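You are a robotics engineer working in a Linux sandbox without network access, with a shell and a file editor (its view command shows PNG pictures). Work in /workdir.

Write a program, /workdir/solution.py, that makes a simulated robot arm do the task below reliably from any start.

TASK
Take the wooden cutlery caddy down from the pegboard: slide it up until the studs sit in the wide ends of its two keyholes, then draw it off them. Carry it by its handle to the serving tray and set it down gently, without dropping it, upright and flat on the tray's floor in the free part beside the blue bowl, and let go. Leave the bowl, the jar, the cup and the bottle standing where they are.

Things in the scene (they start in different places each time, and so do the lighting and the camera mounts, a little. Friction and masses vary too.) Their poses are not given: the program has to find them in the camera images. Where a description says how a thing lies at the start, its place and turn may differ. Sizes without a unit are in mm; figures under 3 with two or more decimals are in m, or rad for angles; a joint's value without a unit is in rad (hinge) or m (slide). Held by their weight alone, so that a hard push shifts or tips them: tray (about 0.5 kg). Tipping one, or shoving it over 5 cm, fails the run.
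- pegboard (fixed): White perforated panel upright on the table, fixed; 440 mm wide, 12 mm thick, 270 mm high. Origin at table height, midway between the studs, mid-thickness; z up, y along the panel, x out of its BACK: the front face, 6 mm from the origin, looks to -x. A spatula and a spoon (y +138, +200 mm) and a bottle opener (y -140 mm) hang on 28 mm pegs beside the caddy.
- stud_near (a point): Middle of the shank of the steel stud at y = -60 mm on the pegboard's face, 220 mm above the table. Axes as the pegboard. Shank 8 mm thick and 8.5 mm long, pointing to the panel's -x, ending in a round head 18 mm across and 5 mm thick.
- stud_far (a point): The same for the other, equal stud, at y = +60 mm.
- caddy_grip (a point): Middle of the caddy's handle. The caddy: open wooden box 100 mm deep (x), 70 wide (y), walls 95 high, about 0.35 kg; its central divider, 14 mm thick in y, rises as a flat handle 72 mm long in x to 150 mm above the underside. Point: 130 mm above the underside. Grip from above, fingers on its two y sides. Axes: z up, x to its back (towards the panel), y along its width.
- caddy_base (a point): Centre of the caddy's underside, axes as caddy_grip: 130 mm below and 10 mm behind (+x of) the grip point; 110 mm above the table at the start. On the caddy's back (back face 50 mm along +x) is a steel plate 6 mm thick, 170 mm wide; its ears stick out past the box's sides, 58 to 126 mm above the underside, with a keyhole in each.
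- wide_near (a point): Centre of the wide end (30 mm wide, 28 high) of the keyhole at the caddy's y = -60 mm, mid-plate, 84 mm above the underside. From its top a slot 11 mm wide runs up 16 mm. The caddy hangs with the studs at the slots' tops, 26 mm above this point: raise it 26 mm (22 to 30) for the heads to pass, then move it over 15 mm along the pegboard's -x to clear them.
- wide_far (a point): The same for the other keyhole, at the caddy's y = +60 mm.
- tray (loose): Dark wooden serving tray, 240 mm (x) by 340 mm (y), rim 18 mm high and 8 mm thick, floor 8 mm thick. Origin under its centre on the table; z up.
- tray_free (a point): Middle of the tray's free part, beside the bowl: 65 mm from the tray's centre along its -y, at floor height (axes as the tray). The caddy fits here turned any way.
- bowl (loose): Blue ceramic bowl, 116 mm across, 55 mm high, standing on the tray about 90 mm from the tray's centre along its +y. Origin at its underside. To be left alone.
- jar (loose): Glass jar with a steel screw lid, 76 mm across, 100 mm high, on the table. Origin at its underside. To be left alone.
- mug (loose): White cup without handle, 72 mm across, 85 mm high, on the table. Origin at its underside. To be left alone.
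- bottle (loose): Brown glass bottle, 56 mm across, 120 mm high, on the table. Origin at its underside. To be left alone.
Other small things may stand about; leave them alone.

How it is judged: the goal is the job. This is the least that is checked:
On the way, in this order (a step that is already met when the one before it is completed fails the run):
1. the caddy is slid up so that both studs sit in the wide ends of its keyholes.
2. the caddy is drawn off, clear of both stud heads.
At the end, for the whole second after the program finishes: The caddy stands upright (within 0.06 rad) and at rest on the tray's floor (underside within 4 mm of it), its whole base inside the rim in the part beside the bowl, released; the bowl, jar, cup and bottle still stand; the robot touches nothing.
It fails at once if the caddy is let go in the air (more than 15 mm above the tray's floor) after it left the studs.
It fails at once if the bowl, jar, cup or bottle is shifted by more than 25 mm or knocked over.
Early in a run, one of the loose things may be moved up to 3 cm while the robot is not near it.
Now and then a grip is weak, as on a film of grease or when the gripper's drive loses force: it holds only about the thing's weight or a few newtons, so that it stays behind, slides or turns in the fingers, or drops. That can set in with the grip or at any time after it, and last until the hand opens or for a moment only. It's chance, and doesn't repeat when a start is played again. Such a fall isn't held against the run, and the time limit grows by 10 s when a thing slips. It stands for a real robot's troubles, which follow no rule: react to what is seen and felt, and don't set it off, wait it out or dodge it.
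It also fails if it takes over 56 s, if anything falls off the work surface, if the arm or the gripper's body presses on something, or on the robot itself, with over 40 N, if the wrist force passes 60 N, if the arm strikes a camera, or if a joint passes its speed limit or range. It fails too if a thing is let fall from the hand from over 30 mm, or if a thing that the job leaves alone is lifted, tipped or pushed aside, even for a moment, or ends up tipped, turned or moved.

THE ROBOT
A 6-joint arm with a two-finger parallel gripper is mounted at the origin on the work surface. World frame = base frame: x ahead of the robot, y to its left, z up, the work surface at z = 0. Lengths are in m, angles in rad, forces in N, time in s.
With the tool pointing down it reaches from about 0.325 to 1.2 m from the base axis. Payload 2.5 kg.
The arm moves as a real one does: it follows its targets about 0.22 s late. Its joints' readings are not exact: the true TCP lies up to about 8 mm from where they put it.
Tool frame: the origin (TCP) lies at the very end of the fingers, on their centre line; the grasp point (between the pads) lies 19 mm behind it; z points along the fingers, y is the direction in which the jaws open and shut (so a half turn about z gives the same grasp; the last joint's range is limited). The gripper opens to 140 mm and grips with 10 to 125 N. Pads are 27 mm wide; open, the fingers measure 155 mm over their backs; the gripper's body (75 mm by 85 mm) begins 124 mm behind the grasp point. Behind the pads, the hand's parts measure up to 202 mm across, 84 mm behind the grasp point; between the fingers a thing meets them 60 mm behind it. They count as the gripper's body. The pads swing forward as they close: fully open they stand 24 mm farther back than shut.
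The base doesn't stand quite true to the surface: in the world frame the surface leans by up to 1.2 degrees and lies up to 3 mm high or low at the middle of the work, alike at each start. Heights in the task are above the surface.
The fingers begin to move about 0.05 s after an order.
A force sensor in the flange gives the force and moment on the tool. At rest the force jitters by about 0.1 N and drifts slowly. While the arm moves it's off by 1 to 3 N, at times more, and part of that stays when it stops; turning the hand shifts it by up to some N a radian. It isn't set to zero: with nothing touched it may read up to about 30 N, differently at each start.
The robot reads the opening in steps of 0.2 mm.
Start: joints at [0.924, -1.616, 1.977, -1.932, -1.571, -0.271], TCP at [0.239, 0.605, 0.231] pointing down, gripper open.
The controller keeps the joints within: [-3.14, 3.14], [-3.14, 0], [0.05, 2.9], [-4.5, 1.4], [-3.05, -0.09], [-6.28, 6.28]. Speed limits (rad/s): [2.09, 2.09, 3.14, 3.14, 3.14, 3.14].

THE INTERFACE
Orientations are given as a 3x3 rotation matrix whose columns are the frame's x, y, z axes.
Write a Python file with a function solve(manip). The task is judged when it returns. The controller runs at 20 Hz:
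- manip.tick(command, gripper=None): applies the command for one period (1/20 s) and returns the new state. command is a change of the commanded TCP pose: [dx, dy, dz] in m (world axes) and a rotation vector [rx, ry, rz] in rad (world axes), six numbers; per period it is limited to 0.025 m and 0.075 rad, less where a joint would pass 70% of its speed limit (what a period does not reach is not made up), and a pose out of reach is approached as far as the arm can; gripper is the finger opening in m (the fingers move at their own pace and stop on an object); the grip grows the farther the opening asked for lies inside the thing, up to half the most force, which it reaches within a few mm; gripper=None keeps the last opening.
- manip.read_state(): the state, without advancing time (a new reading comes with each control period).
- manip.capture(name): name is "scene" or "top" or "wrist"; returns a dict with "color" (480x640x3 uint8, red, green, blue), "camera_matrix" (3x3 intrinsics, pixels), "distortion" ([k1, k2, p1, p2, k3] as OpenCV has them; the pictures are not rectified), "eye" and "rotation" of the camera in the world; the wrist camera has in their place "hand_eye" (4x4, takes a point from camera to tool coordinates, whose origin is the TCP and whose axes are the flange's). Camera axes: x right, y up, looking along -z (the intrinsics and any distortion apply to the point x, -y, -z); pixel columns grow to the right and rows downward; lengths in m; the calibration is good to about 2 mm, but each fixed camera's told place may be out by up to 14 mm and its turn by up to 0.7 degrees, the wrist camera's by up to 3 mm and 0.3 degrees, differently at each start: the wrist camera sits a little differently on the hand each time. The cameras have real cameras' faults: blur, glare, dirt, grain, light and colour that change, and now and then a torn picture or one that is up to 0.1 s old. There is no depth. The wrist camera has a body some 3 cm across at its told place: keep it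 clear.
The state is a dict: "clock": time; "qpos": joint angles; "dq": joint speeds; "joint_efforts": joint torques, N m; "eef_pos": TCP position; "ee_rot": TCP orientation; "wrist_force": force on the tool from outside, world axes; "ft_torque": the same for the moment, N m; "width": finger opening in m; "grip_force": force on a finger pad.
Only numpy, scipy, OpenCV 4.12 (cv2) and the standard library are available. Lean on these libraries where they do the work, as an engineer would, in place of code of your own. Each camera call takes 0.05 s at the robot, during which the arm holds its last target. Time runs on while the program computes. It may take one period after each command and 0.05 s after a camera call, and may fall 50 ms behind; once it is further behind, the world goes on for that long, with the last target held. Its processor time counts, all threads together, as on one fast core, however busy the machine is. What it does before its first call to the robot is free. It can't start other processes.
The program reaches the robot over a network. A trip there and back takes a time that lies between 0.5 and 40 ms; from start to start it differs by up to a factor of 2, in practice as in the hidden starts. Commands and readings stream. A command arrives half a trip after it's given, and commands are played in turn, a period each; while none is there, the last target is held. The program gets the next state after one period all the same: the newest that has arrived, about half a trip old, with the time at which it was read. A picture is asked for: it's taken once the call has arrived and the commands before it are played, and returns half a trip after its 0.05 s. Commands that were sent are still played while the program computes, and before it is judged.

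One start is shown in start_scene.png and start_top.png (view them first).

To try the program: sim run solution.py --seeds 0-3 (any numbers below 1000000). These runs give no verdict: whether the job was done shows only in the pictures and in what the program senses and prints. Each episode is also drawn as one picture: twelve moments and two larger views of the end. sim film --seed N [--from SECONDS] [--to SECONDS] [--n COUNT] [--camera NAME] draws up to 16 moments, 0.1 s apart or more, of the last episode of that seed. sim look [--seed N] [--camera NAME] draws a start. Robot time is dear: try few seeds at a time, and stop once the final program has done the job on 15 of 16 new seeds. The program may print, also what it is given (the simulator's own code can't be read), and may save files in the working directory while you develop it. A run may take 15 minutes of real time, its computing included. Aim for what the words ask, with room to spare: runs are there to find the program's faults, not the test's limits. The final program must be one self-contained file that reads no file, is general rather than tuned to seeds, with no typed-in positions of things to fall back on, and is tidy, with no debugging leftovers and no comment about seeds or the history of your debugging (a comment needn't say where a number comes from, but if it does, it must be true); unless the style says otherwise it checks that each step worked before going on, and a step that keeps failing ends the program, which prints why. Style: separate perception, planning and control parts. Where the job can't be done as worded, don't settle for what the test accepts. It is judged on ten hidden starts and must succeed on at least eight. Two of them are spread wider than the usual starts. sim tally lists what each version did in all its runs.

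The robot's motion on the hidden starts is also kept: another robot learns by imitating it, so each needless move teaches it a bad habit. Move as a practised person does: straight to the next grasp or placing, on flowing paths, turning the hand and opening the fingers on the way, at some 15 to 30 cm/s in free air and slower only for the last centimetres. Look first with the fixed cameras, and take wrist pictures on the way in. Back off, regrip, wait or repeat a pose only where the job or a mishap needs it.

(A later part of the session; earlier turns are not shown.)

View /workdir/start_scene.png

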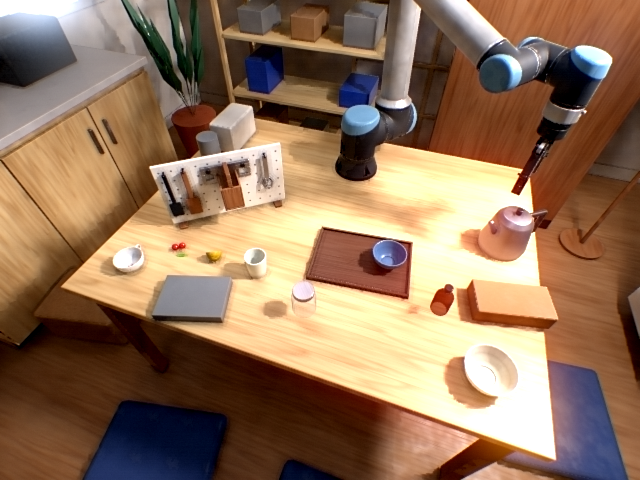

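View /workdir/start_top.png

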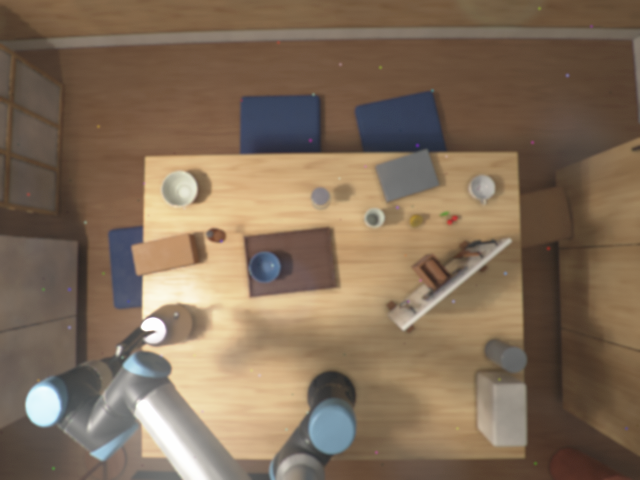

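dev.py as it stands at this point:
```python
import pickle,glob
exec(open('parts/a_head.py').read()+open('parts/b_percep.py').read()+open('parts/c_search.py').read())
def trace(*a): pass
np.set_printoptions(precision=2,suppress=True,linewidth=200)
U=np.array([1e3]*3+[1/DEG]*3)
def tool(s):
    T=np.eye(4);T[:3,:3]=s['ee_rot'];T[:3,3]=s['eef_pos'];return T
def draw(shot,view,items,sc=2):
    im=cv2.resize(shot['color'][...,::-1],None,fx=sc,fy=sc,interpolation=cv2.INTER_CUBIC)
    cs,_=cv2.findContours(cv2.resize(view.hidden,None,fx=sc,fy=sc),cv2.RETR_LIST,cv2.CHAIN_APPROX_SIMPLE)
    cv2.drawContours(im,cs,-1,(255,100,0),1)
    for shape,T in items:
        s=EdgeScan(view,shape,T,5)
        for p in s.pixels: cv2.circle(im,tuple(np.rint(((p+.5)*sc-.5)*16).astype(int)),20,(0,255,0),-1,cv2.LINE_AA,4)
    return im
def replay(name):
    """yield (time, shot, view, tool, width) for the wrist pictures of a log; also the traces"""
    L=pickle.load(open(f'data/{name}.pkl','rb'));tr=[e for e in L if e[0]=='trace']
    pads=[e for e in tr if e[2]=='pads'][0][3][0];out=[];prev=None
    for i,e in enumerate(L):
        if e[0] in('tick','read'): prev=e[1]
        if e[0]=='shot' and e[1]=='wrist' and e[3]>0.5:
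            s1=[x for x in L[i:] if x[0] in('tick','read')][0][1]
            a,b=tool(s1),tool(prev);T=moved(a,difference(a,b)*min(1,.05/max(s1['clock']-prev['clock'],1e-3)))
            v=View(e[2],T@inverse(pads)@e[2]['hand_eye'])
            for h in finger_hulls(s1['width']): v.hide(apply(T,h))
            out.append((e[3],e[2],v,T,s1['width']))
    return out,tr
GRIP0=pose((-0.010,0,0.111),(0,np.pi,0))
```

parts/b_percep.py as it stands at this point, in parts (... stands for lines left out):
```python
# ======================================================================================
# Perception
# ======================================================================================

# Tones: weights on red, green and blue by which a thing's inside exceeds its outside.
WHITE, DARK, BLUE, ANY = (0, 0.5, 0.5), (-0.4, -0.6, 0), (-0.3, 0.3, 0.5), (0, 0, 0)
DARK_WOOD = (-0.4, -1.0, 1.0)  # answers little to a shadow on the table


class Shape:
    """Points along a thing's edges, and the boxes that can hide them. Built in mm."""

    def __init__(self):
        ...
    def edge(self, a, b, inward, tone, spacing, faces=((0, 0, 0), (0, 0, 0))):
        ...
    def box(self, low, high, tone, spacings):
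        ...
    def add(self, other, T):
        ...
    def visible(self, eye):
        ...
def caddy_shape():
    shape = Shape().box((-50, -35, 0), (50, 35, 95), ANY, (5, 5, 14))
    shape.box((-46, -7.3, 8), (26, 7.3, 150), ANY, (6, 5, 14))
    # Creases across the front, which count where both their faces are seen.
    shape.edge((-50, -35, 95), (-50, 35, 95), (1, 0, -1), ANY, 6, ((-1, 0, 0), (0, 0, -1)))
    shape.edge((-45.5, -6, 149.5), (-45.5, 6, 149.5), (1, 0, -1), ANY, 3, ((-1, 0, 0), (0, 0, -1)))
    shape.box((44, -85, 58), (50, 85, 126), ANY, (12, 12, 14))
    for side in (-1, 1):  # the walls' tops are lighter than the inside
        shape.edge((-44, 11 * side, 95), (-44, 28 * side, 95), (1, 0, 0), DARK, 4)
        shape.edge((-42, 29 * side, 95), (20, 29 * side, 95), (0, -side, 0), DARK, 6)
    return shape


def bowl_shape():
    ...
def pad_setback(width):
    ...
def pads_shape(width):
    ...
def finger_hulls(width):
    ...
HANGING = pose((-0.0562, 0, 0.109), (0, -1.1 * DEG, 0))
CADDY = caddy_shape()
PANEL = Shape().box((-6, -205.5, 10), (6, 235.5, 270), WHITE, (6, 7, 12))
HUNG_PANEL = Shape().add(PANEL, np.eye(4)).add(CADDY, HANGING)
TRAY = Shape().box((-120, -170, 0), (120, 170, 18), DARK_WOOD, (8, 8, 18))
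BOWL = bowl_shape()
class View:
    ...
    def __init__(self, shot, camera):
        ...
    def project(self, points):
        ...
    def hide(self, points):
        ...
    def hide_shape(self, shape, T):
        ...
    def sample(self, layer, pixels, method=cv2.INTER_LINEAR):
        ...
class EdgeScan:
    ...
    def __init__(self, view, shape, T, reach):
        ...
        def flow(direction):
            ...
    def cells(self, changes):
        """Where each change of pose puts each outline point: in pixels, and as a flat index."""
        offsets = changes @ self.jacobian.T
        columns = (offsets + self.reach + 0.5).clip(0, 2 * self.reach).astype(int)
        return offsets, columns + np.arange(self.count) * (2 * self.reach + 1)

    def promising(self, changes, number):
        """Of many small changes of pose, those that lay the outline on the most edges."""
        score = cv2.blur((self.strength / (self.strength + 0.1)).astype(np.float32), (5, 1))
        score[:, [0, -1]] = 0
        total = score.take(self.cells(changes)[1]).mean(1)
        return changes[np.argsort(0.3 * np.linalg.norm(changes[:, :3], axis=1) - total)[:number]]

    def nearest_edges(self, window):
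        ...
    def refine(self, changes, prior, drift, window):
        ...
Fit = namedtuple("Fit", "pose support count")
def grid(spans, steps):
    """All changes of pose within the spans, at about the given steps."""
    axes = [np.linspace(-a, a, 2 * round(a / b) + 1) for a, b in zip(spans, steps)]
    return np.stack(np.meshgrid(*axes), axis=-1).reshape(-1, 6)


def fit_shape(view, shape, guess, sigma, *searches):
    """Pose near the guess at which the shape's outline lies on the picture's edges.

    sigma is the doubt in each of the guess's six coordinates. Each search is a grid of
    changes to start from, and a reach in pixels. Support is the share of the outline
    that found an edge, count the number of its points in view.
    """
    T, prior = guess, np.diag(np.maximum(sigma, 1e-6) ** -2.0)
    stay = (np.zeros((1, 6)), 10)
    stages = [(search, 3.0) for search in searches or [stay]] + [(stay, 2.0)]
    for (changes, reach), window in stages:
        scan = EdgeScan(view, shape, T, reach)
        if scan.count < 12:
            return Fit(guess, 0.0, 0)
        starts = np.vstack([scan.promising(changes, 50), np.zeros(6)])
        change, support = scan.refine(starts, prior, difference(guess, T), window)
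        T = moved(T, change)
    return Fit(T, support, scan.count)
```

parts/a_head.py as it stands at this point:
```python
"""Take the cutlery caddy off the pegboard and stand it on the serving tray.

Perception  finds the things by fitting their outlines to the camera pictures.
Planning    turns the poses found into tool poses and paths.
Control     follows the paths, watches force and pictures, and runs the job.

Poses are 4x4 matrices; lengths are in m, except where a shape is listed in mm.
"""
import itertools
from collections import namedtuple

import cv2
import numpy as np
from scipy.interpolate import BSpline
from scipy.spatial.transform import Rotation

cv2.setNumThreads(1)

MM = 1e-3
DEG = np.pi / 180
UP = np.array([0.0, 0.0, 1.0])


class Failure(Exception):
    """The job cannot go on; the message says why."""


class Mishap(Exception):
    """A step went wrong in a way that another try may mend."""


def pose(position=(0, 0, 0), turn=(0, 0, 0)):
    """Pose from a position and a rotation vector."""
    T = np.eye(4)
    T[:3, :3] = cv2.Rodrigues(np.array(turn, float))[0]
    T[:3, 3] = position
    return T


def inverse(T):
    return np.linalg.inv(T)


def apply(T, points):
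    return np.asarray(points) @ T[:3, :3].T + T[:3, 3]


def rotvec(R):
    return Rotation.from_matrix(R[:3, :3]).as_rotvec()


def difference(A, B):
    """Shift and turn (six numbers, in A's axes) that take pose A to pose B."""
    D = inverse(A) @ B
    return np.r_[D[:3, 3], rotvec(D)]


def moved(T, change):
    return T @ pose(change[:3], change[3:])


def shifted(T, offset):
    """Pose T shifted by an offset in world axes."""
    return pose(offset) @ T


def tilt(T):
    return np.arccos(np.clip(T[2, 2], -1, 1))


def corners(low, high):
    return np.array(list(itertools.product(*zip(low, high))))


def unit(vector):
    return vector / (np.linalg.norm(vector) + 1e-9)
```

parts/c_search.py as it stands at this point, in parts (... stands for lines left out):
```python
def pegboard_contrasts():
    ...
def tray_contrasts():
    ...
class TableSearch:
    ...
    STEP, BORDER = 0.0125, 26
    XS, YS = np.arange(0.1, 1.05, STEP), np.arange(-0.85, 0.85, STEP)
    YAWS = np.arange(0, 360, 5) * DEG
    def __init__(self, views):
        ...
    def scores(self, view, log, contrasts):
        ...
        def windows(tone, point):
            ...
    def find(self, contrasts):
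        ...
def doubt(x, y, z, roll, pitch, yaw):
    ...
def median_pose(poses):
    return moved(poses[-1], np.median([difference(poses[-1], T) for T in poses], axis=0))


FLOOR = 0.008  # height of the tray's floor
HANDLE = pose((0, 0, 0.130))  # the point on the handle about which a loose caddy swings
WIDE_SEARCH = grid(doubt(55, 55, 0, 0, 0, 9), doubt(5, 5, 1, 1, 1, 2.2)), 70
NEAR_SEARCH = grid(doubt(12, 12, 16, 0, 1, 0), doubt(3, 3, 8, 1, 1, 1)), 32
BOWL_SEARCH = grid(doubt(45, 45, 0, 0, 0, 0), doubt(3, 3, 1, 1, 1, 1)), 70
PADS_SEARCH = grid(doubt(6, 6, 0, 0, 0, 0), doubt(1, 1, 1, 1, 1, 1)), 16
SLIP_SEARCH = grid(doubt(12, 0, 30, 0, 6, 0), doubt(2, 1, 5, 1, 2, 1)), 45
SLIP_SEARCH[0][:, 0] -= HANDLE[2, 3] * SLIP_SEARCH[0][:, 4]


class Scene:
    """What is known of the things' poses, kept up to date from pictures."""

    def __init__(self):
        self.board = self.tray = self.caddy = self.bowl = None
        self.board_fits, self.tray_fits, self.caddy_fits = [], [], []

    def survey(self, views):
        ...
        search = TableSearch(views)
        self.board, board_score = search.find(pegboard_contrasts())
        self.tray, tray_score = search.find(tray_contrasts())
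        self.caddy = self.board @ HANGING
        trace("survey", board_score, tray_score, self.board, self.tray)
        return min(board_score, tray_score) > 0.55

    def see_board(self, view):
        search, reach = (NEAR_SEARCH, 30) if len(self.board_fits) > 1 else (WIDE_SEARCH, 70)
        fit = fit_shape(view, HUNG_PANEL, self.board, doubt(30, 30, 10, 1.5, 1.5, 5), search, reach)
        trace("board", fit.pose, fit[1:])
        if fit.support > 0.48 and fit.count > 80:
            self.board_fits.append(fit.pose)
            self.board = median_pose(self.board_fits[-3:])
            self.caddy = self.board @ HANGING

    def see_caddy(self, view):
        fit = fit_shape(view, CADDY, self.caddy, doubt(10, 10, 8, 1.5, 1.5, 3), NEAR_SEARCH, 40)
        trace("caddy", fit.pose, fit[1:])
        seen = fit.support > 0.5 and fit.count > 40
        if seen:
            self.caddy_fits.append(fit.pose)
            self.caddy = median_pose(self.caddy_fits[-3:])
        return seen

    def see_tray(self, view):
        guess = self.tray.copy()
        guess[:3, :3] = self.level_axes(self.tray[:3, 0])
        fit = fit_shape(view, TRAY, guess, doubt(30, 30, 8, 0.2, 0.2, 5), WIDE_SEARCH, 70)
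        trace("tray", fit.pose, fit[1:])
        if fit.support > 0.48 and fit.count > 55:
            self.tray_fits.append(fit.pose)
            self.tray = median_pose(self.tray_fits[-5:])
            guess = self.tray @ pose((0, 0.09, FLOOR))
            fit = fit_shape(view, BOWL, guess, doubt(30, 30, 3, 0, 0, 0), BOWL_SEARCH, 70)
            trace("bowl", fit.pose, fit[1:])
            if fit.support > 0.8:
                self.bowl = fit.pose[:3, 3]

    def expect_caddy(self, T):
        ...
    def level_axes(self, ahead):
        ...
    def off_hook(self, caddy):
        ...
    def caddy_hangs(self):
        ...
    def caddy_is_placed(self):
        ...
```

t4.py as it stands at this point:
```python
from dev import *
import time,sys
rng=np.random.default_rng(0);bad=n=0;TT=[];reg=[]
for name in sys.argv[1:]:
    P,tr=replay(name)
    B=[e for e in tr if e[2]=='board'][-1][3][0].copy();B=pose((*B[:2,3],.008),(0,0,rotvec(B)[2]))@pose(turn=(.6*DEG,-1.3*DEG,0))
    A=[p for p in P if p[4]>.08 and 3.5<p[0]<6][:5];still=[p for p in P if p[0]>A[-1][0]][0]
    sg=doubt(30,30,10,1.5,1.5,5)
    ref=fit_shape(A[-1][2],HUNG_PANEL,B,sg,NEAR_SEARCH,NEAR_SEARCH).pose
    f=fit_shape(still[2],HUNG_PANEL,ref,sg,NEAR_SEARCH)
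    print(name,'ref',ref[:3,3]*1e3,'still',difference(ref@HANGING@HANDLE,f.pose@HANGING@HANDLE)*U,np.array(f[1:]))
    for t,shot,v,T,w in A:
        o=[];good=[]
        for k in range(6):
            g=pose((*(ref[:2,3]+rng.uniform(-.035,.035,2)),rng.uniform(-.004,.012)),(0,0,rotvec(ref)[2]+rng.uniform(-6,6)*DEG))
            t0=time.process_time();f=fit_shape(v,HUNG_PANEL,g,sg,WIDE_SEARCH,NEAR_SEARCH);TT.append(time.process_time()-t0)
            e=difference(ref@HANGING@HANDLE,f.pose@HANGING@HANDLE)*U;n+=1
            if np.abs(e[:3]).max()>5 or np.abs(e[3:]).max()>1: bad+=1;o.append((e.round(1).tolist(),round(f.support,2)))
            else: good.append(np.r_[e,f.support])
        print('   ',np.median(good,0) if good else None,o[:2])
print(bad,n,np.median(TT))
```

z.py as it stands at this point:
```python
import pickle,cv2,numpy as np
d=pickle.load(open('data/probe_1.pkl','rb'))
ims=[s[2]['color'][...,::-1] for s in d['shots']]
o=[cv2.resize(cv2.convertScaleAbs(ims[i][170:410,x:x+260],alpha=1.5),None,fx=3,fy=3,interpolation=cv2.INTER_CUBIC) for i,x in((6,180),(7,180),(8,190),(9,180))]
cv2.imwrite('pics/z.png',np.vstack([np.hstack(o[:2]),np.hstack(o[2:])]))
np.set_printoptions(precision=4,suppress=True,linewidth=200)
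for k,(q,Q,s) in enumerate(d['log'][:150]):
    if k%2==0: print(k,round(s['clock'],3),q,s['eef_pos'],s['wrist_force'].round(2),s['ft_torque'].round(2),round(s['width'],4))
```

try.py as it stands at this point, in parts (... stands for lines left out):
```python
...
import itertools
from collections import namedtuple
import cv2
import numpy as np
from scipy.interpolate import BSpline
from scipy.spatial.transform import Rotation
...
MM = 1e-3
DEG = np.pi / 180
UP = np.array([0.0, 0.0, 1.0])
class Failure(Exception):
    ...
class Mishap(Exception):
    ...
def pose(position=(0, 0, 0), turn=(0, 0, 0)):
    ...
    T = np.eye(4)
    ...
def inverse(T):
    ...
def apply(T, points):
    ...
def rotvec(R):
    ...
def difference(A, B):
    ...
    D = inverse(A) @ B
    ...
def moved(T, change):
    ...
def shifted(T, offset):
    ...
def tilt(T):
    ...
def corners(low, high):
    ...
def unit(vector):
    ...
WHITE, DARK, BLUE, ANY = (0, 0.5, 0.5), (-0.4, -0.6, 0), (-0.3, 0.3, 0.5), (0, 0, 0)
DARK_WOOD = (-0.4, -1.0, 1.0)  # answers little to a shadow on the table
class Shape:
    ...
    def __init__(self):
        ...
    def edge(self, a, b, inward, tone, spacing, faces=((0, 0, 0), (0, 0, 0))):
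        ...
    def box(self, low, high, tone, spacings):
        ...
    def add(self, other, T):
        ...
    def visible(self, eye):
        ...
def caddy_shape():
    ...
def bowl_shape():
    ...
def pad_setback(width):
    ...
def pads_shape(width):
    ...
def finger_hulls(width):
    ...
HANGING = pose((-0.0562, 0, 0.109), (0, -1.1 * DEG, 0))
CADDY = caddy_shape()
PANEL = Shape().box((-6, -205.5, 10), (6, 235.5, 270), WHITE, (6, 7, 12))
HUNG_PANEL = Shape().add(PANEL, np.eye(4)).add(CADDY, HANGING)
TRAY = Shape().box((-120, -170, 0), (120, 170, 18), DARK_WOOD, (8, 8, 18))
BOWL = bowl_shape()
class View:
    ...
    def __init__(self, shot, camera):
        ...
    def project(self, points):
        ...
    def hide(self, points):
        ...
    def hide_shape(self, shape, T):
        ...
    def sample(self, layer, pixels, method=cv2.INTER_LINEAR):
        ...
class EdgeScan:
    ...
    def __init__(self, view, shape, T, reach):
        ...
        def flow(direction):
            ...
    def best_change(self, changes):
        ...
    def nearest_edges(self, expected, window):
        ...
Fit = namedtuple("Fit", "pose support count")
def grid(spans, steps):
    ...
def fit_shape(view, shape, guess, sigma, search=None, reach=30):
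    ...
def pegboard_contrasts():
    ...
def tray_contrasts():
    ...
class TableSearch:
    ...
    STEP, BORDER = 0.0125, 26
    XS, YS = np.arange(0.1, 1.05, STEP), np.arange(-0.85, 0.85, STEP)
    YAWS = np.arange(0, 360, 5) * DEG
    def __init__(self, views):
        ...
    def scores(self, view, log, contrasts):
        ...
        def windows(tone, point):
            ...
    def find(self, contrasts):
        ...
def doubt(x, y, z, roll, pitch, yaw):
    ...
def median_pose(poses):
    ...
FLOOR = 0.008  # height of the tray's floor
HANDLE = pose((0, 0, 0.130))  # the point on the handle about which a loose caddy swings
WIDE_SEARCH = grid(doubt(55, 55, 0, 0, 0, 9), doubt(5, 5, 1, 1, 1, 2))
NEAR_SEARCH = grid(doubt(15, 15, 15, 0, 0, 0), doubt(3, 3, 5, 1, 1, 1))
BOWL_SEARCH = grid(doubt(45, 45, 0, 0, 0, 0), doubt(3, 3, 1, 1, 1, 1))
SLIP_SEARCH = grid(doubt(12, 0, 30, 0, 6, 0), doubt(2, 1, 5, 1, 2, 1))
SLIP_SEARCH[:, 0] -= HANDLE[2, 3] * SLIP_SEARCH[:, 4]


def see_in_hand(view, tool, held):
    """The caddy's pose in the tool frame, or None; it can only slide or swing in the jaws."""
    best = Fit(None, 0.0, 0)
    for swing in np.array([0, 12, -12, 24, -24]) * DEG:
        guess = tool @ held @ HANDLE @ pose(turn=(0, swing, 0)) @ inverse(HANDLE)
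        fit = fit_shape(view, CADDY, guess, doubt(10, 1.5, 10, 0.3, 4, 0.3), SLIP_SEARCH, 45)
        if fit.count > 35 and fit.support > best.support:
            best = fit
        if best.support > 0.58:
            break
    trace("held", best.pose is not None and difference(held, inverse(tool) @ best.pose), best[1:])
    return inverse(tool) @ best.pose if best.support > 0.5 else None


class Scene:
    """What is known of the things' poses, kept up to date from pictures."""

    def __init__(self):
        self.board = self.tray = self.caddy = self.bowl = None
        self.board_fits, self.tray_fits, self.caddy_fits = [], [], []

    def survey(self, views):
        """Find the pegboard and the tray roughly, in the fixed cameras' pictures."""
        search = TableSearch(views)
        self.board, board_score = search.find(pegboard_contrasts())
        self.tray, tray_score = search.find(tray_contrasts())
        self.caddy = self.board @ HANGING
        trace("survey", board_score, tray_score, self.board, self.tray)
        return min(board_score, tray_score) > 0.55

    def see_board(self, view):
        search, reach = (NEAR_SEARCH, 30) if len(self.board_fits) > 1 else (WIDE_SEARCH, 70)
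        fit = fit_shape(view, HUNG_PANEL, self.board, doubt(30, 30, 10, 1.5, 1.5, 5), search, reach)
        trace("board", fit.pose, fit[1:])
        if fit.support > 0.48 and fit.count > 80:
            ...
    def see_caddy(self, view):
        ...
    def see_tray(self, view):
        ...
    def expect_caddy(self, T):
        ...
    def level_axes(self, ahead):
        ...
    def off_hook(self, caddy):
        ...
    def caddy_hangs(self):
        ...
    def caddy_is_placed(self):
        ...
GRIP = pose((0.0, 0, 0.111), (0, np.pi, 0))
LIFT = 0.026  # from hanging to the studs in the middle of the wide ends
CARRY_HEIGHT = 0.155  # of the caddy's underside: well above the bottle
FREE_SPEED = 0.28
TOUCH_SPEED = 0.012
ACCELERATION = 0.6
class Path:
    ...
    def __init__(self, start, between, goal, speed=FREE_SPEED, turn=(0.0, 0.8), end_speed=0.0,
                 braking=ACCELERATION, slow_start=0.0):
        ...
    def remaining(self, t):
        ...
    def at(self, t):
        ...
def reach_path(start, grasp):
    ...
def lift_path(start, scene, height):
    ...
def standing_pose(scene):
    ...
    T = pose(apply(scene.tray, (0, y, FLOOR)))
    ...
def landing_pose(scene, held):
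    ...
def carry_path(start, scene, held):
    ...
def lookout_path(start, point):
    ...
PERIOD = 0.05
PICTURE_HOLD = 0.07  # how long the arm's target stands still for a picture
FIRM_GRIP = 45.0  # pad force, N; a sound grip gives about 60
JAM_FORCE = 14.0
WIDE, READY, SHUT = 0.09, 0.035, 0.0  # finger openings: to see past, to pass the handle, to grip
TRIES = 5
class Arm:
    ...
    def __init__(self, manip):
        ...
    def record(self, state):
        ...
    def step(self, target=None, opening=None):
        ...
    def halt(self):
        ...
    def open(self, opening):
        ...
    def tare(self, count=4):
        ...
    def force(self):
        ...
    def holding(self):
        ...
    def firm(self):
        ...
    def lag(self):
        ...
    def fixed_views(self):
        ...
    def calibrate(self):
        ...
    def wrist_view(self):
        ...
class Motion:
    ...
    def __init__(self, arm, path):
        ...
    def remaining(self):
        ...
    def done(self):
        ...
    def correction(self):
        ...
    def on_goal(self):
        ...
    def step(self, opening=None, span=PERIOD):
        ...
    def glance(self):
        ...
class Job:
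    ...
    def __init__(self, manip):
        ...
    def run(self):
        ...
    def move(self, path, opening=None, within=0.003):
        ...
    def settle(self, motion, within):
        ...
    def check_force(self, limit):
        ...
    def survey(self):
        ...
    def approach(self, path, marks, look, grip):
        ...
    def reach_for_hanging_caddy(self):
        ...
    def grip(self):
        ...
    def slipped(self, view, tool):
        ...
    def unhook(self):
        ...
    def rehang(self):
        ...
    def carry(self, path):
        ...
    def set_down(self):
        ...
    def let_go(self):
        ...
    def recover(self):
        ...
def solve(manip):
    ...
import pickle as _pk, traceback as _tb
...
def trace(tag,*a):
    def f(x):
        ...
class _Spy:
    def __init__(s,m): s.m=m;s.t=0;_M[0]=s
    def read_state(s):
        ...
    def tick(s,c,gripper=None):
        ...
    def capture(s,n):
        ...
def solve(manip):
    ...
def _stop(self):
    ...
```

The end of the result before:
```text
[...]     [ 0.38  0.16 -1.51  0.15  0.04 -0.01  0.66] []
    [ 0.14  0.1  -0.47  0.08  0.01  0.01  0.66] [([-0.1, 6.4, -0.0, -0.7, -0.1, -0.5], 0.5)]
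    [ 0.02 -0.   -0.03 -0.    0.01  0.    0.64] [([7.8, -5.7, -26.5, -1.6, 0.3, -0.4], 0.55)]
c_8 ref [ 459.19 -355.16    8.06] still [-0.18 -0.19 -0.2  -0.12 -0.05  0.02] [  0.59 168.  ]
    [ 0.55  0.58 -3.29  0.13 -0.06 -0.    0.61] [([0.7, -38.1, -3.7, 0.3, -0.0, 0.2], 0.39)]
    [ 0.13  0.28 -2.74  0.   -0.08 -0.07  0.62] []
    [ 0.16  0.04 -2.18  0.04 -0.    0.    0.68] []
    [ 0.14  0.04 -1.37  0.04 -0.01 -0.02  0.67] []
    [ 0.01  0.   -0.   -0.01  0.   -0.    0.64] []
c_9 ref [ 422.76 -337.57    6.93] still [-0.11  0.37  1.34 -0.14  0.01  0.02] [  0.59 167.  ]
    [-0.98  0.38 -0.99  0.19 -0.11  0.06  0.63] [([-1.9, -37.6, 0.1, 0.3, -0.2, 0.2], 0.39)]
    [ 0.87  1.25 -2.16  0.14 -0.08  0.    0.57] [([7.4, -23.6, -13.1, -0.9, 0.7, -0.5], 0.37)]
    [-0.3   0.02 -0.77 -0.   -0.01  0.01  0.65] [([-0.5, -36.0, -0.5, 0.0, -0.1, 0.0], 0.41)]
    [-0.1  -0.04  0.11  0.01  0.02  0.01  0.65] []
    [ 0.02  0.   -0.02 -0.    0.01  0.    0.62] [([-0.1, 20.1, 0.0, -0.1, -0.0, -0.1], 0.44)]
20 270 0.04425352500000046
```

```bash
cd /workdir; python3 - <<'E'
s=open('parts/b_percep.py').read()
s=s.replace('''        """Of many small changes of pose, those that lay the outline on the most edges."""''','''        """Of a grid of changes of pose, the distinct ones that lay the outline on most edges."""''')
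s=s.replace('''        total = score.take(self.cells(changes)[1]).mean(1)
        return changes[np.argsort(0.3 * np.linalg.norm(changes[:, :3], axis=1) - total)[:number]]''','''        total = score.take(self.cells(changes)[1]).mean(-1)
        total -= 0.3 * np.linalg.norm(changes[..., :3], axis=-1)
        neighbours = ndimage.generate_binary_structure(total.ndim, 1)
        peaks = total >= ndimage.maximum_filter(total, footprint=neighbours)
        return changes[peaks][np.argsort(-total[peaks])[:number]]''')
s=s.replace('''    return np.stack(np.meshgrid(*axes), axis=-1).reshape(-1, 6)''','''    return np.stack(np.meshgrid(*axes), axis=-1).squeeze()''')
s=s.replace("scan.promising(changes, 50)","scan.promising(changes, 60)").replace("        offsets = changes @ self.jacobian.T\n","        offsets = (changes.reshape(-1, 6) @ self.jacobian.T).reshape(*changes.shape[:-1], -1)\n")
open('parts/b_percep.py','w').write(s)
s=open('parts/a_head.py').read().replace("from scipy.interp","from scipy import ndimage\nfrom scipy.interp");open('parts/a_head.py','w').write(s)
s=open('parts/c_search.py').read()
s=s.replace("SLIP_SEARCH[0][:, 0] -= HANDLE[2, 3] * SLIP_SEARCH[0][:, 4]","SLIP_SEARCH[0][..., 0] -= HANDLE[2, 3] * SLIP_SEARCH[0][..., 4]")
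s=s.replace("NEAR_SEARCH =","ALONG_SEARCH = grid(doubt(12, 45, 24, 0, 0, 0), doubt(3, 2.5, 8, 1, 1, 1)), 80\nNEAR_SEARCH =")
open('parts/c_search.py','w').write(s)
E
sed -i 's/WIDE_SEARCH,NEAR_SEARCH)/WIDE_SEARCH,ALONG_SEARCH)/' t4.py
export OMP_NUM_THREADS=1 OPENBLAS_NUM_THREADS=1; python3 t4.py b_1 b_2 b_3 c_4 c_5 c_6 c_7 c_8 c_9 | grep -v '\[\]$'
```

```text
b_1 ref [ 371.26 -403.32    9.52] still [-0.14  0.25  0.24 -0.11 -0.02  0.04] [  0.64 161.  ]
    [ 0.01 -0.   -0.02  0.01  0.03  0.01  0.64] [([6.4, 0.2, 0.8, -0.4, 1.6, -0.2], 0.47), ([6.3, 0.2, 0.7, -0.4, 1.5, -0.2], 0.47)]
b_2 ref [ 486.26 -362.09    7.29] still [ 0.08  0.36  1.12 -0.25  0.04 -0.01] [  0.55 159.  ]
    [-0.22  1.85  0.42 -0.11 -0.12 -0.11  0.55] [([10.7, 5.8, -17.2, 0.8, 1.3, 0.4], 0.49)]
b_3 ref [ 376.98 -421.29    9.84] still [-0.06  0.09  0.46 -0.14  0.05  0.07] [  0.62 157.  ]
    [ 0.04 -0.   -0.04 -0.    0.01  0.    0.64] [([10.4, -5.0, -28.5, -2.0, 0.5, -0.5], 0.5)]
c_4 ref [ 526.79 -358.92    7.51] still [ 0.04  0.    0.27 -0.15  0.03  0.02] [  0.56 167.  ]
    [ 0.26 -0.19 -2.1   0.08  0.   -0.03  0.6 ] [([11.2, -3.2, -20.3, -1.1, 1.3, -0.7], 0.43), ([11.0, -3.1, -20.0, -1.1, 1.3, -0.7], 0.44)]
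    [ 0.03  0.   -0.02 -0.01  0.01 -0.    0.59] [([16.9, 1.2, -24.3, -0.5, 2.4, -0.4], 0.48)]
c_5 ref [ 434.59 -460.13    9.67] still [ 0.26  0.22  0.4  -0.24  0.08  0.04] [  0.67 164.  ]
    [ 0.52  0.62 -2.1   0.14  0.01 -0.07  0.6 ] [([-0.5, -38.0, -0.8, 0.7, -0.1, 0.2], 0.43), ([-0.6, -38.0, -0.5, 0.7, -0.1, 0.2], 0.43)]
    [ 0.26  0.29 -2.39  0.16  0.01 -0.06  0.71] [([9.8, 20.5, -21.5, -0.7, 1.1, -0.5], 0.44)]
    [ 0.09 -0.11 -0.64  0.1   0.01 -0.03  0.7 ] [([11.3, -3.0, -19.5, -1.0, 1.5, -0.6], 0.52), ([-0.4, 6.5, 0.2, -0.8, -0.1, -0.5], 0.54)]
    [ 0.01  0.   -0.02 -0.    0.01  0.    0.68] [([14.3, -3.3, -19.0, -1.1, 2.2, -0.4], 0.47), ([12.2, -3.8, -17.4, -0.8, 1.7, -0.5], 0.44)]
c_6 ref [ 473.21 -436.52    9.54] still [-0.1  -0.02  0.06 -0.12 -0.08 -0.01] [  0.58 168.  ]
    [ 0.12 -0.01 -0.41  0.05 -0.03 -0.04  0.65] [([8.1, -1.9, -14.5, -1.2, 0.7, -1.0], 0.51)]
    [ 0.03  0.01  0.01 -0.01  0.01  0.    0.61] [([8.0, -0.7, -3.5, 0.3, 0.5, -1.7], 0.38)]
c_7 ref [ 372.04 -333.53    8.5 ] still [ 0.05  0.12  0.28 -0.11  0.02  0.02] [  0.62 174.  ]
    [ 0.14  0.1  -0.46  0.08  0.01  0.01  0.67] [([10.5, -3.3, -17.3, -1.0, 1.4, -0.6], 0.51), ([8.0, -5.7, -30.2, -1.7, 0.2, -0.4], 0.54)]
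    [ 0.01  0.   -0.01 -0.    0.01  0.    0.64] [([7.8, -5.7, -26.5, -1.6, 0.2, -0.4], 0.55), ([7.7, -5.7, -26.5, -1.6, 0.2, -0.4], 0.55)]
c_8 ref [ 459.19 -355.16    8.06] still [-0.16 -0.19 -0.22 -0.12 -0.04  0.02] [  0.59 168.  ]
    [ 0.65  0.57 -3.45  0.14 -0.05  0.01  0.61] [([1.2, 32.3, -4.3, -0.6, -0.1, -0.4], 0.41)]
c_9 ref [ 422.77 -337.57    6.94] still [-0.1   0.37  1.33 -0.15  0.01  0.02] [  0.59 167.  ]
    [-0.29  0.02 -0.78 -0.   -0.01  0.01  0.65] [([5.5, -1.2, -11.0, -0.7, 0.7, -0.3], 0.48)]
22 270 0.055597354499999696
```

```bash
cd /workdir; cat > t5.py <<'E'
from dev import *
import time,sys
N=np.random.default_rng(0).standard_normal((4000,6))
def fit2(view,shape,guess,sigma,search,spreads,top=60):
    T,prior=guess,np.diag(np.maximum(sigma,1e-6)**-2.)
    scan=EdgeScan(view,shape,T,search[1])
    ch,sup=scan.refine(np.vstack([scan.promising(search[0],top),np.zeros(6)]),prior,np.zeros(6),3.);T=moved(T,ch)
    for sp in spreads+[0]:
        scan=EdgeScan(view,shape,T,int(10+5*sp));J=scan.jacobian;drift=difference(guess,T);st=np.zeros((1,6))
        if sp:
            C=np.linalg.inv(J.T@J/(scan.count*sp**2)+prior)
            c=N@np.linalg.cholesky(C).T*np.linspace(.3,1,len(N))[:,None]-C@prior@drift
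            score=cv2.blur((scan.strength/(scan.strength+.1)).astype(np.float32),(5,1))
            st=np.vstack([c[np.argsort(-score.take(scan.cells(c)[1]).mean(1))[:top]],st])
        ch,sup=scan.refine(st,prior,drift,3. if sp else 2.);T=moved(T,ch)
    return Fit(T,sup,scan.count)
sg=doubt(30,30,10,1.5,1.5,5)
M={'grid3':lambda v,g:fit_shape(v,HUNG_PANEL,g,sg,WIDE_SEARCH,ALONG_SEARCH,NEAR_SEARCH),
 's8':lambda v,g:fit2(v,HUNG_PANEL,g,sg,WIDE_SEARCH,[8]),
 's10,5':lambda v,g:fit2(v,HUNG_PANEL,g,sg,WIDE_SEARCH,[10,5]),
 's10,5 tight':lambda v,g:fit2(v,HUNG_PANEL,g,doubt(30,30,6,.8,.8,5),WIDE_SEARCH,[10,5]),
 's6,6,6':lambda v,g:fit2(v,HUNG_PANEL,g,sg,WIDE_SEARCH,[6,6,6])}
rng=np.random.default_rng(0);R={k:np.zeros(6) for k in M}
for name in sys.argv[1:]:
    P,tr=replay(name)
    B=[e for e in tr if e[2]=='board'][-1][3][0].copy();B=pose((*B[:2,3],.008),(0,0,rotvec(B)[2]))@pose(turn=(.6*DEG,-1.3*DEG,0))
    A=[p for p in P if p[4]>.08 and 3.5<p[0]<6][:5]
    ref=fit_shape(A[-1][2],HUNG_PANEL,B,sg,NEAR_SEARCH,NEAR_SEARCH).pose
    for i,(t,shot,v,T,w) in enumerate(A):
        for k in range(5):
            g=pose((*(ref[:2,3]+rng.uniform(-.035,.035,2)),rng.uniform(-.004,.012)),(0,0,rotvec(ref)[2]+rng.uniform(-6,6)*DEG))
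            for m in M:
                t0=time.process_time();f=M[m](v,g);R[m][5]+=time.process_time()-t0
                e=difference(ref@HANGING@HANDLE,f.pose@HANGING@HANDLE)*U
                R[m][i]+=np.abs(e[:3]).max()>5 or np.abs(e[3:]).max()>1
for m in M: print(m,R[m])
E
export OMP_NUM_THREADS=1 OPENBLAS_NUM_THREADS=1; python3 t5.py b_1 b_2 b_3 c_4 c_5 c_6 c_7 c_8 c_9
```

```text
grid3 [ 4.    1.    1.    0.    4.   16.48]
s8 [ 4.    2.    2.    6.    6.   13.42]
s10,5 [ 2.    3.    0.    4.    3.   18.96]
s10,5 tight [ 4.    0.    1.    4.    4.   18.97]
s6,6,6 [ 4.    3.    1.    5.    5.   24.01]
```

```bash
cd /workdir; cat > t5.py <<'E'
from dev import *
import time,sys
sg=doubt(30,30,10,1.5,1.5,5)
XYZ=grid(doubt(36,45,24,0,0,0),doubt(3,2.5,8,1,1,1)),75
XYZ2=grid(doubt(15,45,24,0,0,0),doubt(3,2.5,6,1,1,1)),75
def about(g,p):
    g[0][...,:3]+=np.cross(p,g[0][...,3:]);return g
piv=apply(HANGING,(0,0,.095))
ROT=about((grid(doubt(0,0,4,2,2.5,3),doubt(1,1,4,.7,.5,.6)),30),piv)
def A_(v,g,S=XYZ2,s1=sg):
    f=fit_shape(v,HUNG_PANEL,g,s1,WIDE_SEARCH);T=f.pose
    c=fit_shape(v,CADDY,T@HANGING,doubt(30,30,15,.5,.5,2),S)
    h=fit_shape(v,HUNG_PANEL,c.pose@inverse(HANGING),sg,ROT)
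    return max(f,h,key=lambda f:f.support)
def B_(v,g):
    f=fit_shape(v,PANEL,g,doubt(30,30,8,1,1.5,5),WIDE_SEARCH)
    return fit_shape(v,HUNG_PANEL,f.pose,sg,ALONG_SEARCH)
def C_(v,g):
    f=fit_shape(v,PANEL,g,doubt(30,30,8,1,1.5,5),WIDE_SEARCH);T=f.pose
    c=fit_shape(v,CADDY,T@HANGING,doubt(30,30,15,.5,.5,2),XYZ2)
    return fit_shape(v,HUNG_PANEL,c.pose@inverse(HANGING),sg,ROT)
M={'A':A_,'Atight':lambda v,g:A_(v,g,XYZ2,doubt(30,30,3,.3,.5,5)),'B':B_,'C':C_}
rng=np.random.default_rng(0);R={k:np.zeros(6) for k in M}
for name in sys.argv[1:]:
    P,tr=replay(name)
    B=[e for e in tr if e[2]=='board'][-1][3][0].copy();B=pose((*B[:2,3],.008),(0,0,rotvec(B)[2]))@pose(turn=(.6*DEG,-1.3*DEG,0))
    A=[p for p in P if p[4]>.08 and 3.5<p[0]<6][:5]
    ref=fit_shape(A[-1][2],HUNG_PANEL,B,sg,NEAR_SEARCH,NEAR_SEARCH).pose
    for i,(t,shot,v,T,w) in enumerate(A):
        for k in range(5):
            g=pose((*(ref[:2,3]+rng.uniform(-.035,.035,2)),rng.uniform(-.004,.012)),(0,0,rotvec(ref)[2]+rng.uniform(-6,6)*DEG))
            for m in M:
                t0=time.process_time();f=M[m](v,g);R[m][5]+=time.process_time()-t0
                e=difference(ref@HANGING@HANDLE,f.pose@HANGING@HANDLE)*U
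                b=np.abs(e[:3]).max()>5 or np.abs(e[3:]).max()>1;R[m][i]+=b
                if b and m=='C': print(name,i,e,f[1:])
for m in M: print(m,R[m])
E
export OMP_NUM_THREADS=1 OPENBLAS_NUM_THREADS=1; python3 t5.py b_1 b_2 b_3 c_4 c_5 c_6 c_7 c_8 c_9
```

```text
b_1 3 [ 22.43  -5.27 -33.02  -2.03   2.61  -1.42] (0.5167345806578886, 236)
b_1 4 [ 23.16  -5.45 -29.73  -1.86   2.74  -1.53] (0.4934045405284676, 222)
b_1 4 [ 15.79  -4.55 -19.58   0.01  -0.33   0.31] (0.3433073058598345, 210)
b_1 4 [13.91 -6.62 -0.55  0.39  0.07 -0.05] (0.30260066869979574, 202)
b_2 0 [ 0.61 16.74 -1.01 -0.84 -0.11 -0.51] (0.4307005171641109, 208)
b_3 2 [ 22.61  -6.61 -39.07   0.33   2.98   0.11] (0.5254126092225424, 246)
b_3 3 [ 23.2   -6.89 -35.06   0.43   3.22   0.18] (0.5883114280379602, 235)
b_3 3 [ 23.23  -6.9  -35.09   0.51   3.22   0.23] (0.5863708558712277, 236)
b_3 4 [ 24.42  -5.74 -31.32  -1.86   3.1   -1.55] (0.48283698485923254, 220)
b_3 4 [ 24.7   -6.9  -31.35   0.41   3.65   0.22] (0.5161158261882958, 218)
c_4 1 [  6.71   1.85 -17.19  -1.19   0.62  -0.66] (0.5045104010152683, 249)
c_4 4 [ 17.46  -5.86 -25.09   0.13   2.52   0.  ] (0.5011926597609709, 225)
c_5 2 [  1.7   -2.39 -24.81  -0.93  -0.84  -0.27] (0.5207526182985368, 256)
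c_5 3 [  1.33  -2.99 -20.16  -0.89  -0.81  -0.18] (0.49651253120158617, 245)
c_5 3 [  1.35  -3.   -20.25  -0.91  -0.81  -0.17] (0.49657728553763686, 245)
c_5 3 [  1.34  -3.   -20.2   -0.89  -0.81  -0.18] (0.4968414392174257, 245)
c_5 4 [  1.31  -2.81 -17.02  -0.9   -0.76  -0.18] (0.48271208818434586, 229)
c_5 4 [  1.34  -2.81 -17.05  -0.9   -0.76  -0.18] (0.47755289069310797, 229)
c_5 4 [  1.34  -2.81 -17.06  -0.91  -0.76  -0.18] (0.4773225023662393, 229)
c_5 4 [  1.34  -2.81 -17.05  -0.9   -0.76  -0.19] (0.47709649222365363, 229)
c_5 4 [  1.31  -2.81 -17.01  -0.9   -0.76  -0.19] (0.48279612823251883, 229)
c_6 4 [-0.97  5.84  1.77 -0.7  -0.18 -0.36] (0.4411718072705748, 222)
c_6 4 [-0.98  5.84  1.77 -0.7  -0.19 -0.37] (0.4418340555848346, 222)
c_7 2 [  8.47  -2.19 -17.42  -1.23   0.88  -0.79] (0.5000404185931163, 252)
c_7 3 [ 7.14 -1.3  -7.85  0.35  0.19 -1.59] (0.4677811163675202, 234)
c_8 0 [ 17.24  82.28 -21.42   0.31   1.35  -1.57] (0.21864865983863793, 172)
c_8 2 [  2.34  -2.85 -22.37  -0.96  -0.63  -0.19] (0.4751796072155442, 255)
c_8 3 [ 17.36  -5.62 -29.06   0.11   2.37   0.05] (0.544352217382682, 237)
c_8 3 [ 17.91  -6.1  -30.15   0.35   2.46   0.15] (0.5459469814536589, 240)
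c_8 3 [ 17.9   -6.09 -30.13   0.36   2.46   0.15] (0.5466442634021783, 240)
c_8 4 [ 18.57  -6.26 -25.91   0.34   2.71   0.16] (0.5307294285602058, 229)
c_8 4 [ 18.56  -6.29 -25.91   0.38   2.71   0.19] (0.5340693914076494, 229)
c_8 4 [ 18.68  -6.25 -26.03   0.33   2.73   0.15] (0.5313124075915914, 228)
c_9 2 [  1.85  -2.47 -21.47  -1.04  -0.75  -0.23] (0.4656994219577363, 249)
c_9 2 [  1.86  -2.47 -21.49  -1.05  -0.75  -0.23] (0.46374575475699203, 249)
c_9 3 [ 19.36  -4.78 -30.75  -1.99   2.63  -1.05] (0.552835955190524, 239)
c_9 4 [  1.59  -2.79 -16.48  -0.94  -0.67  -0.15] (0.46339478490530606, 230)
c_9 4 [  1.58  -2.79 -16.46  -0.94  -0.68  -0.15] (0.4631510137931585, 230)
c_9 4 [  1.59  -2.79 -16.47  -0.94  -0.68  -0.16] (0.46345391289588433, 230)
A [ 0.    2.    1.    2.    4.   17.06]
Atight [ 1.    2.    3.    6.    8.   16.83]
B [ 7.    1.   10.   16.   34.   10.79]
C [ 2.    1.    6.   11.   19.   13.41]
```

```bash
cd /workdir; cp parts/b_percep.py b_old.txt; python3 - <<'E'
s=open('parts/b_percep.py').read()
s=s.replace("DARK_WOOD =","RED_WOOD = (3, -3.3, 0)\nDARK_WOOD =").replace("(50, 35, 95), ANY, (5, 5, 14))","(50, 35, 95), RED_WOOD, (5, 5, 14))")
open('parts/b_percep.py','w').write(s)
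E
sed -i "s/^M={.*/M={'A':A_,'C':C_,'g2':lambda v,g:fit_shape(v,HUNG_PANEL,g,sg,WIDE_SEARCH,ALONG_SEARCH),'g3':lambda v,g:fit_shape(v,HUNG_PANEL,g,sg,WIDE_SEARCH,ALONG_SEARCH,NEAR_SEARCH)}/; s/m=='C'/m=='A'/" t5.py
export OMP_NUM_THREADS=1 OPENBLAS_NUM_THREADS=1; python3 t5.py b_1 b_2 b_3 c_4 c_5 c_6 c_7 c_8 c_9
cat > t6.py <<'E'
from dev import *
ims=[]
for name,t0 in(('c_4',5.3),('c_8',5.9),('c_7',4.5),('b_2',10.5)):
    P,tr=replay(name);t,shot,v,T,w=[p for p in P if p[0]>t0][0]
    L=np.log(v.image+25)[140:380,180:420]
    ims.append(np.vstack([v.image[140:380,180:420,::-1]]+[np.repeat((c*k+o)[...,None],3,2) for c,k,o in((L[...,0]-L[...,1],500,0),(L[...,0]-1.1*L[...,1],500,250),(L[...,2]-L[...,1],400,180))]))
cv2.imwrite('pics/z.png',cv2.resize(np.hstack(ims).clip(0,255).astype(np.uint8),None,fx=1.6,fy=1.6))
E
python3 t6.py
```

View /workdir/pics/z.png

```text
b_1 3 [ 22.99  -5.4  -33.68  -2.01   2.72  -1.36] (0.5101196789543456, 236)
b_1 4 [14.76 -0.34 -1.8  -0.11  0.39 -0.8 ] (0.38709675000704247, 205)
b_2 0 [ 1.75  2.87 -2.84  1.25  0.24  0.7 ] (0.49800891405080316, 207)
c_4 0 [  6.87  79.89 -15.57  -0.11   0.8   -0.2 ] (0.29778260112898763, 226)
c_4 4 [13.73 -0.34 -0.04 -0.09  2.4  -1.34] (0.37503455750094006, 224)
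c_5 3 [  9.2   -6.87 -35.41   0.23   0.14  -0.04] (0.5470754332831075, 249)
c_7 0 [ 10.2    9.27 -18.33  -0.32   1.19  -0.21] (0.4475741193301808, 210)
c_8 3 [ 17.73  -4.65 -29.4   -1.32   2.39  -0.6 ] (0.505247341948052, 242)
c_9 0 [ 0.69 74.54 -3.21  0.06  0.1   0.04] (0.3246211169084297, 151)
A [ 4.    0.    0.    3.    2.   16.99]
C [ 2.    1.    4.   10.   11.   13.48]
g2 [ 3.    2.    2.    2.    6.   12.93]
g3 [ 2.   0.   0.   0.   2.  15.8]
```

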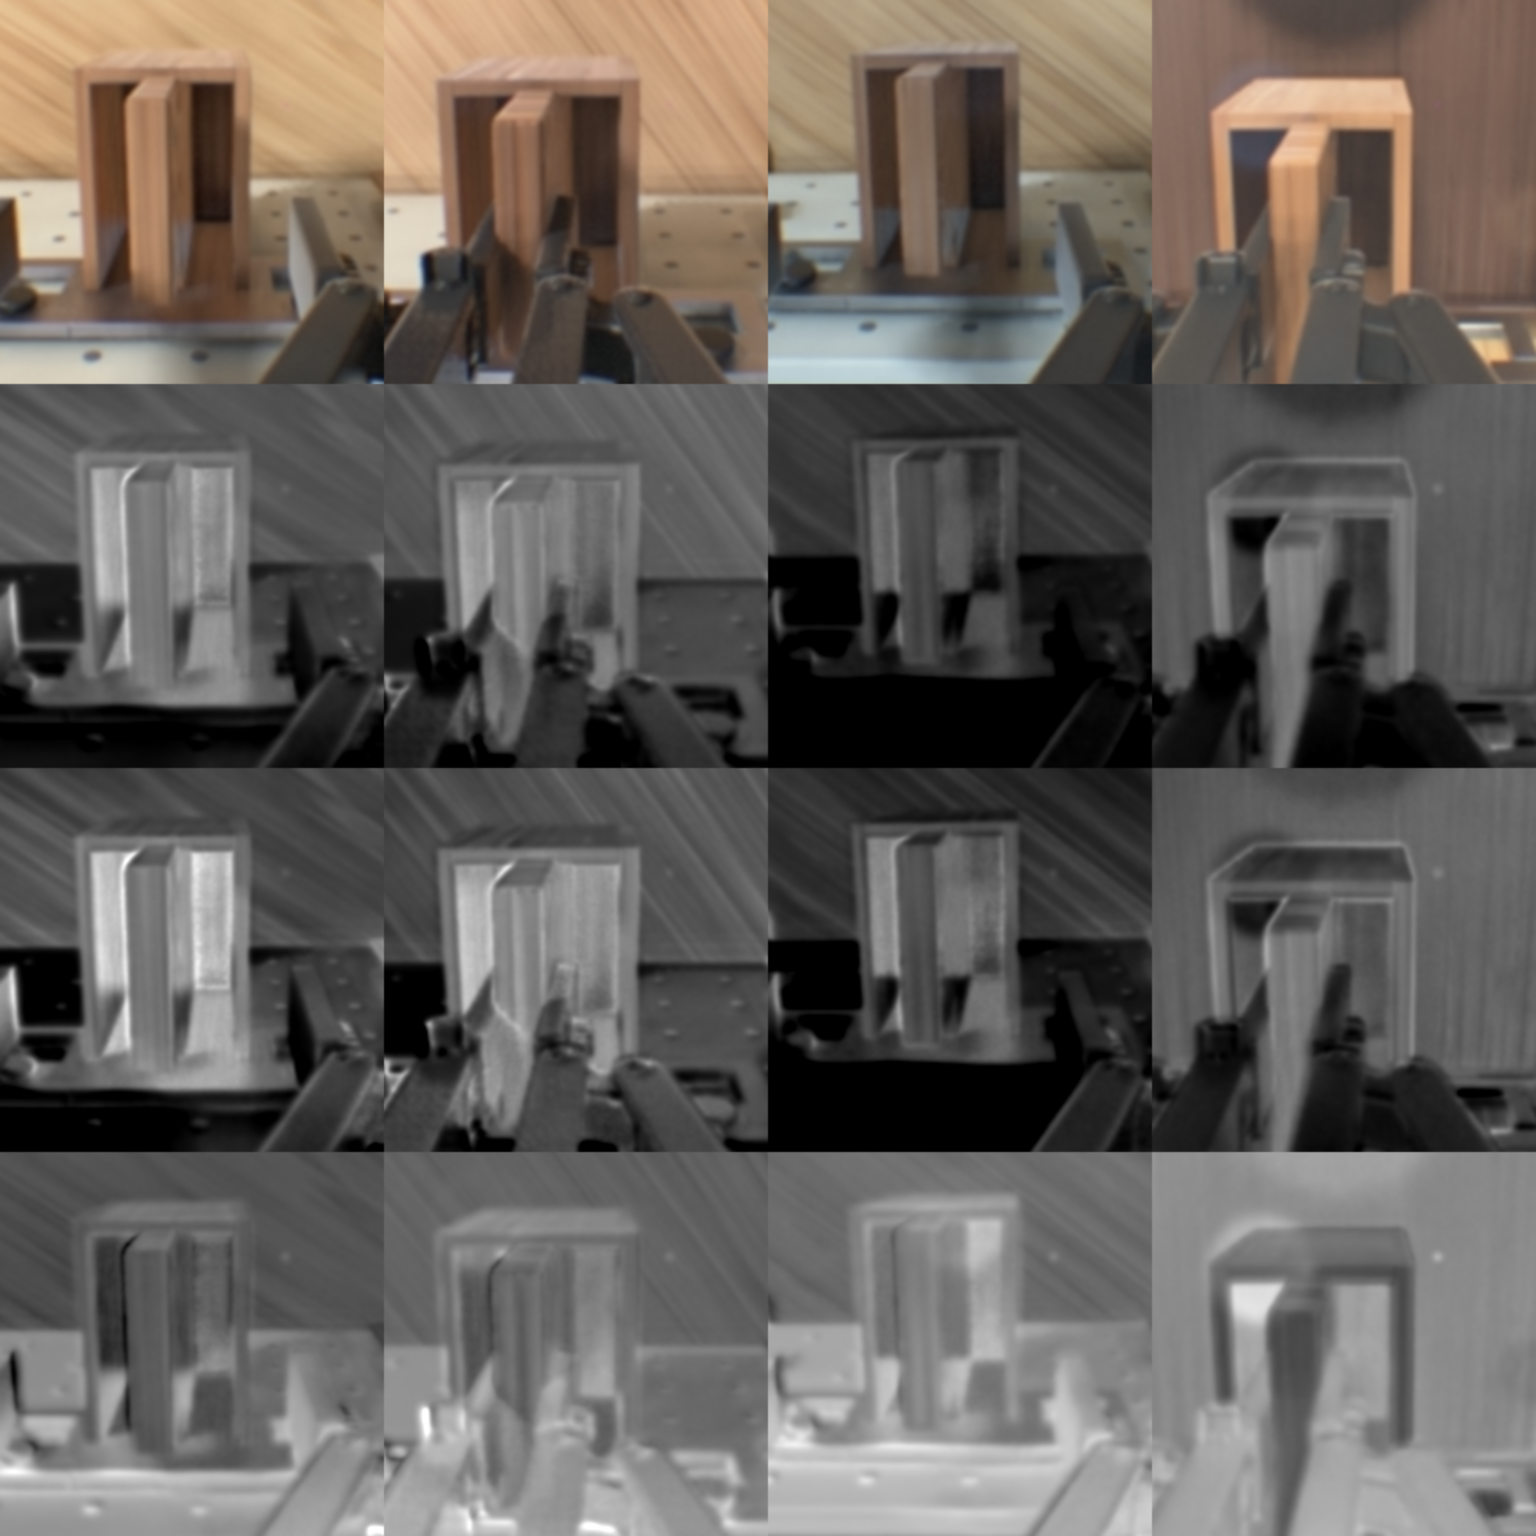

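```bash
cd /workdir; cp b_old.txt parts/b_percep.py; python3 - <<'E'
s=open('parts/c_search.py').read()
a=s.index('def see_in_hand');b=s.index('class Scene')
s=s[:a]+'''def see_in_hand(view, tool, held):
    """The caddy's pose in the tool frame, or None; it can only slide or swing in the jaws."""
    sigma = doubt(10, 1.5, 10, 0.3, 4, 0.3)
    best = fit_shape(view, CADDY, tool @ held, sigma)
    score = best.support + 0.06  # a slip has to show clearly
    for swing in np.array([0, 12, -12, 24, -24]) * DEG:
        guess = tool @ held @ HANDLE @ pose(turn=(0, swing, 0)) @ inverse(HANDLE)
        fit = fit_shape(view, CADDY, guess, sigma, SLIP_SEARCH)
        if fit.count > 35 and fit.support > score:
            best, score = fit, fit.support
        if best.support > 0.6:
            break
    trace("held", difference(held, inverse(tool) @ best.pose), best[1:])
    return inverse(tool) @ best.pose if best.support > 0.5 else None


class Track:
    """A pose measured in picture after picture: the median of the last ones that agree."""

    def __init__(self, guess, memory=3, tolerance=0.012):
        self.pose, self.fits, self.memory, self.tolerance = guess, [], memory, tolerance

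    def add(self, T):
        if np.linalg.norm(difference(self.pose @ HANDLE, T @ HANDLE)[:3]) > self.tolerance:
            self.fits = []
        self.fits.append(T)
        self.pose = median_pose(self.fits[-self.memory:])


'''+s[b:]
a=s.index('    def see_board');b=s.index('    def see_caddy')
s=s[:a]+'''    def see_board(self, view):
        """Follow the pegboard from its last pose, unless a fresh search explains more."""
        sigma = doubt(30, 30, 10, 1.5, 1.5, 5)
        level = pose((*self.board[:2, 3], 0), rotvec(self.board) * UP)
        fit = max(fit_shape(view, HUNG_PANEL, self.board, sigma, NEAR_SEARCH),
                  fit_shape(view, HUNG_PANEL, level, sigma, WIDE_SEARCH, ALONG_SEARCH, NEAR_SEARCH),
                  key=lambda fit: fit.support)
        trace("board", fit.pose, fit[1:])
        if fit.support > 0.42 and fit.count > 80:
            self.board_fits = agreeing(self.board_fits, fit.pose)
            self.board = median_pose(self.board_fits[-3:])
            self.caddy = self.board @ HANGING

'''+s[b:]
a=s.index('class Track');b=s.index('class Scene')
s=s[:a]+'''def agreeing(fits, latest):
    """The latest pose, after those of the earlier ones that agree with it."""
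    return [T for T in fits if np.all(np.abs(difference(T @ HANDLE, latest @ HANDLE))
                                      < doubt(6, 4, 12, 1.5, 1.5, 1.5))] + [latest]


'''+s[b:]
s=s.replace("NEAR_SEARCH, 40)","NEAR_SEARCH)").replace("WIDE_SEARCH, 70)","WIDE_SEARCH)").replace("BOWL_SEARCH, 70)","BOWL_SEARCH)")
open('parts/c_search.py','w').write(s)
E
cat > t7.py <<'E'
import dev
from dev import *
import time,sys
rng=np.random.default_rng(0);TT=[];firsts=np.zeros(6,int)
for name in sys.argv[2:]:
    P,tr=replay(name)
    B=[e for e in tr if e[2]=='board'][-1][3][0].copy();B=pose((*B[:2,3],.008),(0,0,rotvec(B)[2]))@pose(turn=(.6*DEG,-1.3*DEG,0))
    A=[p for p in P if p[4]>.08 and 3.5<p[0]<6.2][:5]
    ref=fit_shape(A[-1][2],HUNG_PANEL,B,doubt(30,30,10,1.5,1.5,5),NEAR_SEARCH,NEAR_SEARCH).pose;E=[]
    for k in range(int(sys.argv[1])):
        s=Scene();s.board=pose((*(ref[:2,3]+rng.uniform(-.04,.04,2)),0),(0,0,rotvec(ref)[2]+rng.uniform(-7,7)*DEG))
        for i,p in enumerate(A):
            t0=time.process_time();s.see_board(p[2]);TT.append(time.process_time()-t0)
            e=difference(ref@HANGING@HANDLE,s.board@HANGING@HANDLE)*U;firsts[i]+=np.abs(e[:3]).max()>5
        E.append(np.r_[np.abs(e),-len(s.board_fits)])
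    if E: print(name,np.max(E,0))
    H=None;o=[]
    dev.trace=lambda tag,*a: o.append('%s %.2f'%((a[0]*U)[[0,2,4]].round(1),a[1][0])) if tag=='held' else None
    for t,shot,v,T,w in P:
        if .009<w<.018:
            if H is None: H=inverse(T)@ref@HANGING
            see_in_hand(v,T,H)
        elif H is not None: break
    print('    ',*o)
print(firsts,np.median(TT))
E
export OMP_NUM_THREADS=1 OPENBLAS_NUM_THREADS=1; python3 t7.py 10 a_1 b_1 b_2 b_3 c_4 c_5 c_6 c_7 c_8 c_9
```

```text
Traceback (most recent call last):
  File "<stdin>", line 2, in <module>
ValueError: substring not found
Traceback (most recent call last):
  File "/workdir/t7.py", line 13, in <module>
    t0=time.process_time();s.see_board(p[2]);TT.append(time.process_time()-t0)
                           ~~~~~~~~~~~^^^^^^
  File "<string>", line 432, in see_board
  File "<string>", line 317, in fit_shape
TypeError: cannot unpack non-iterable int object
```

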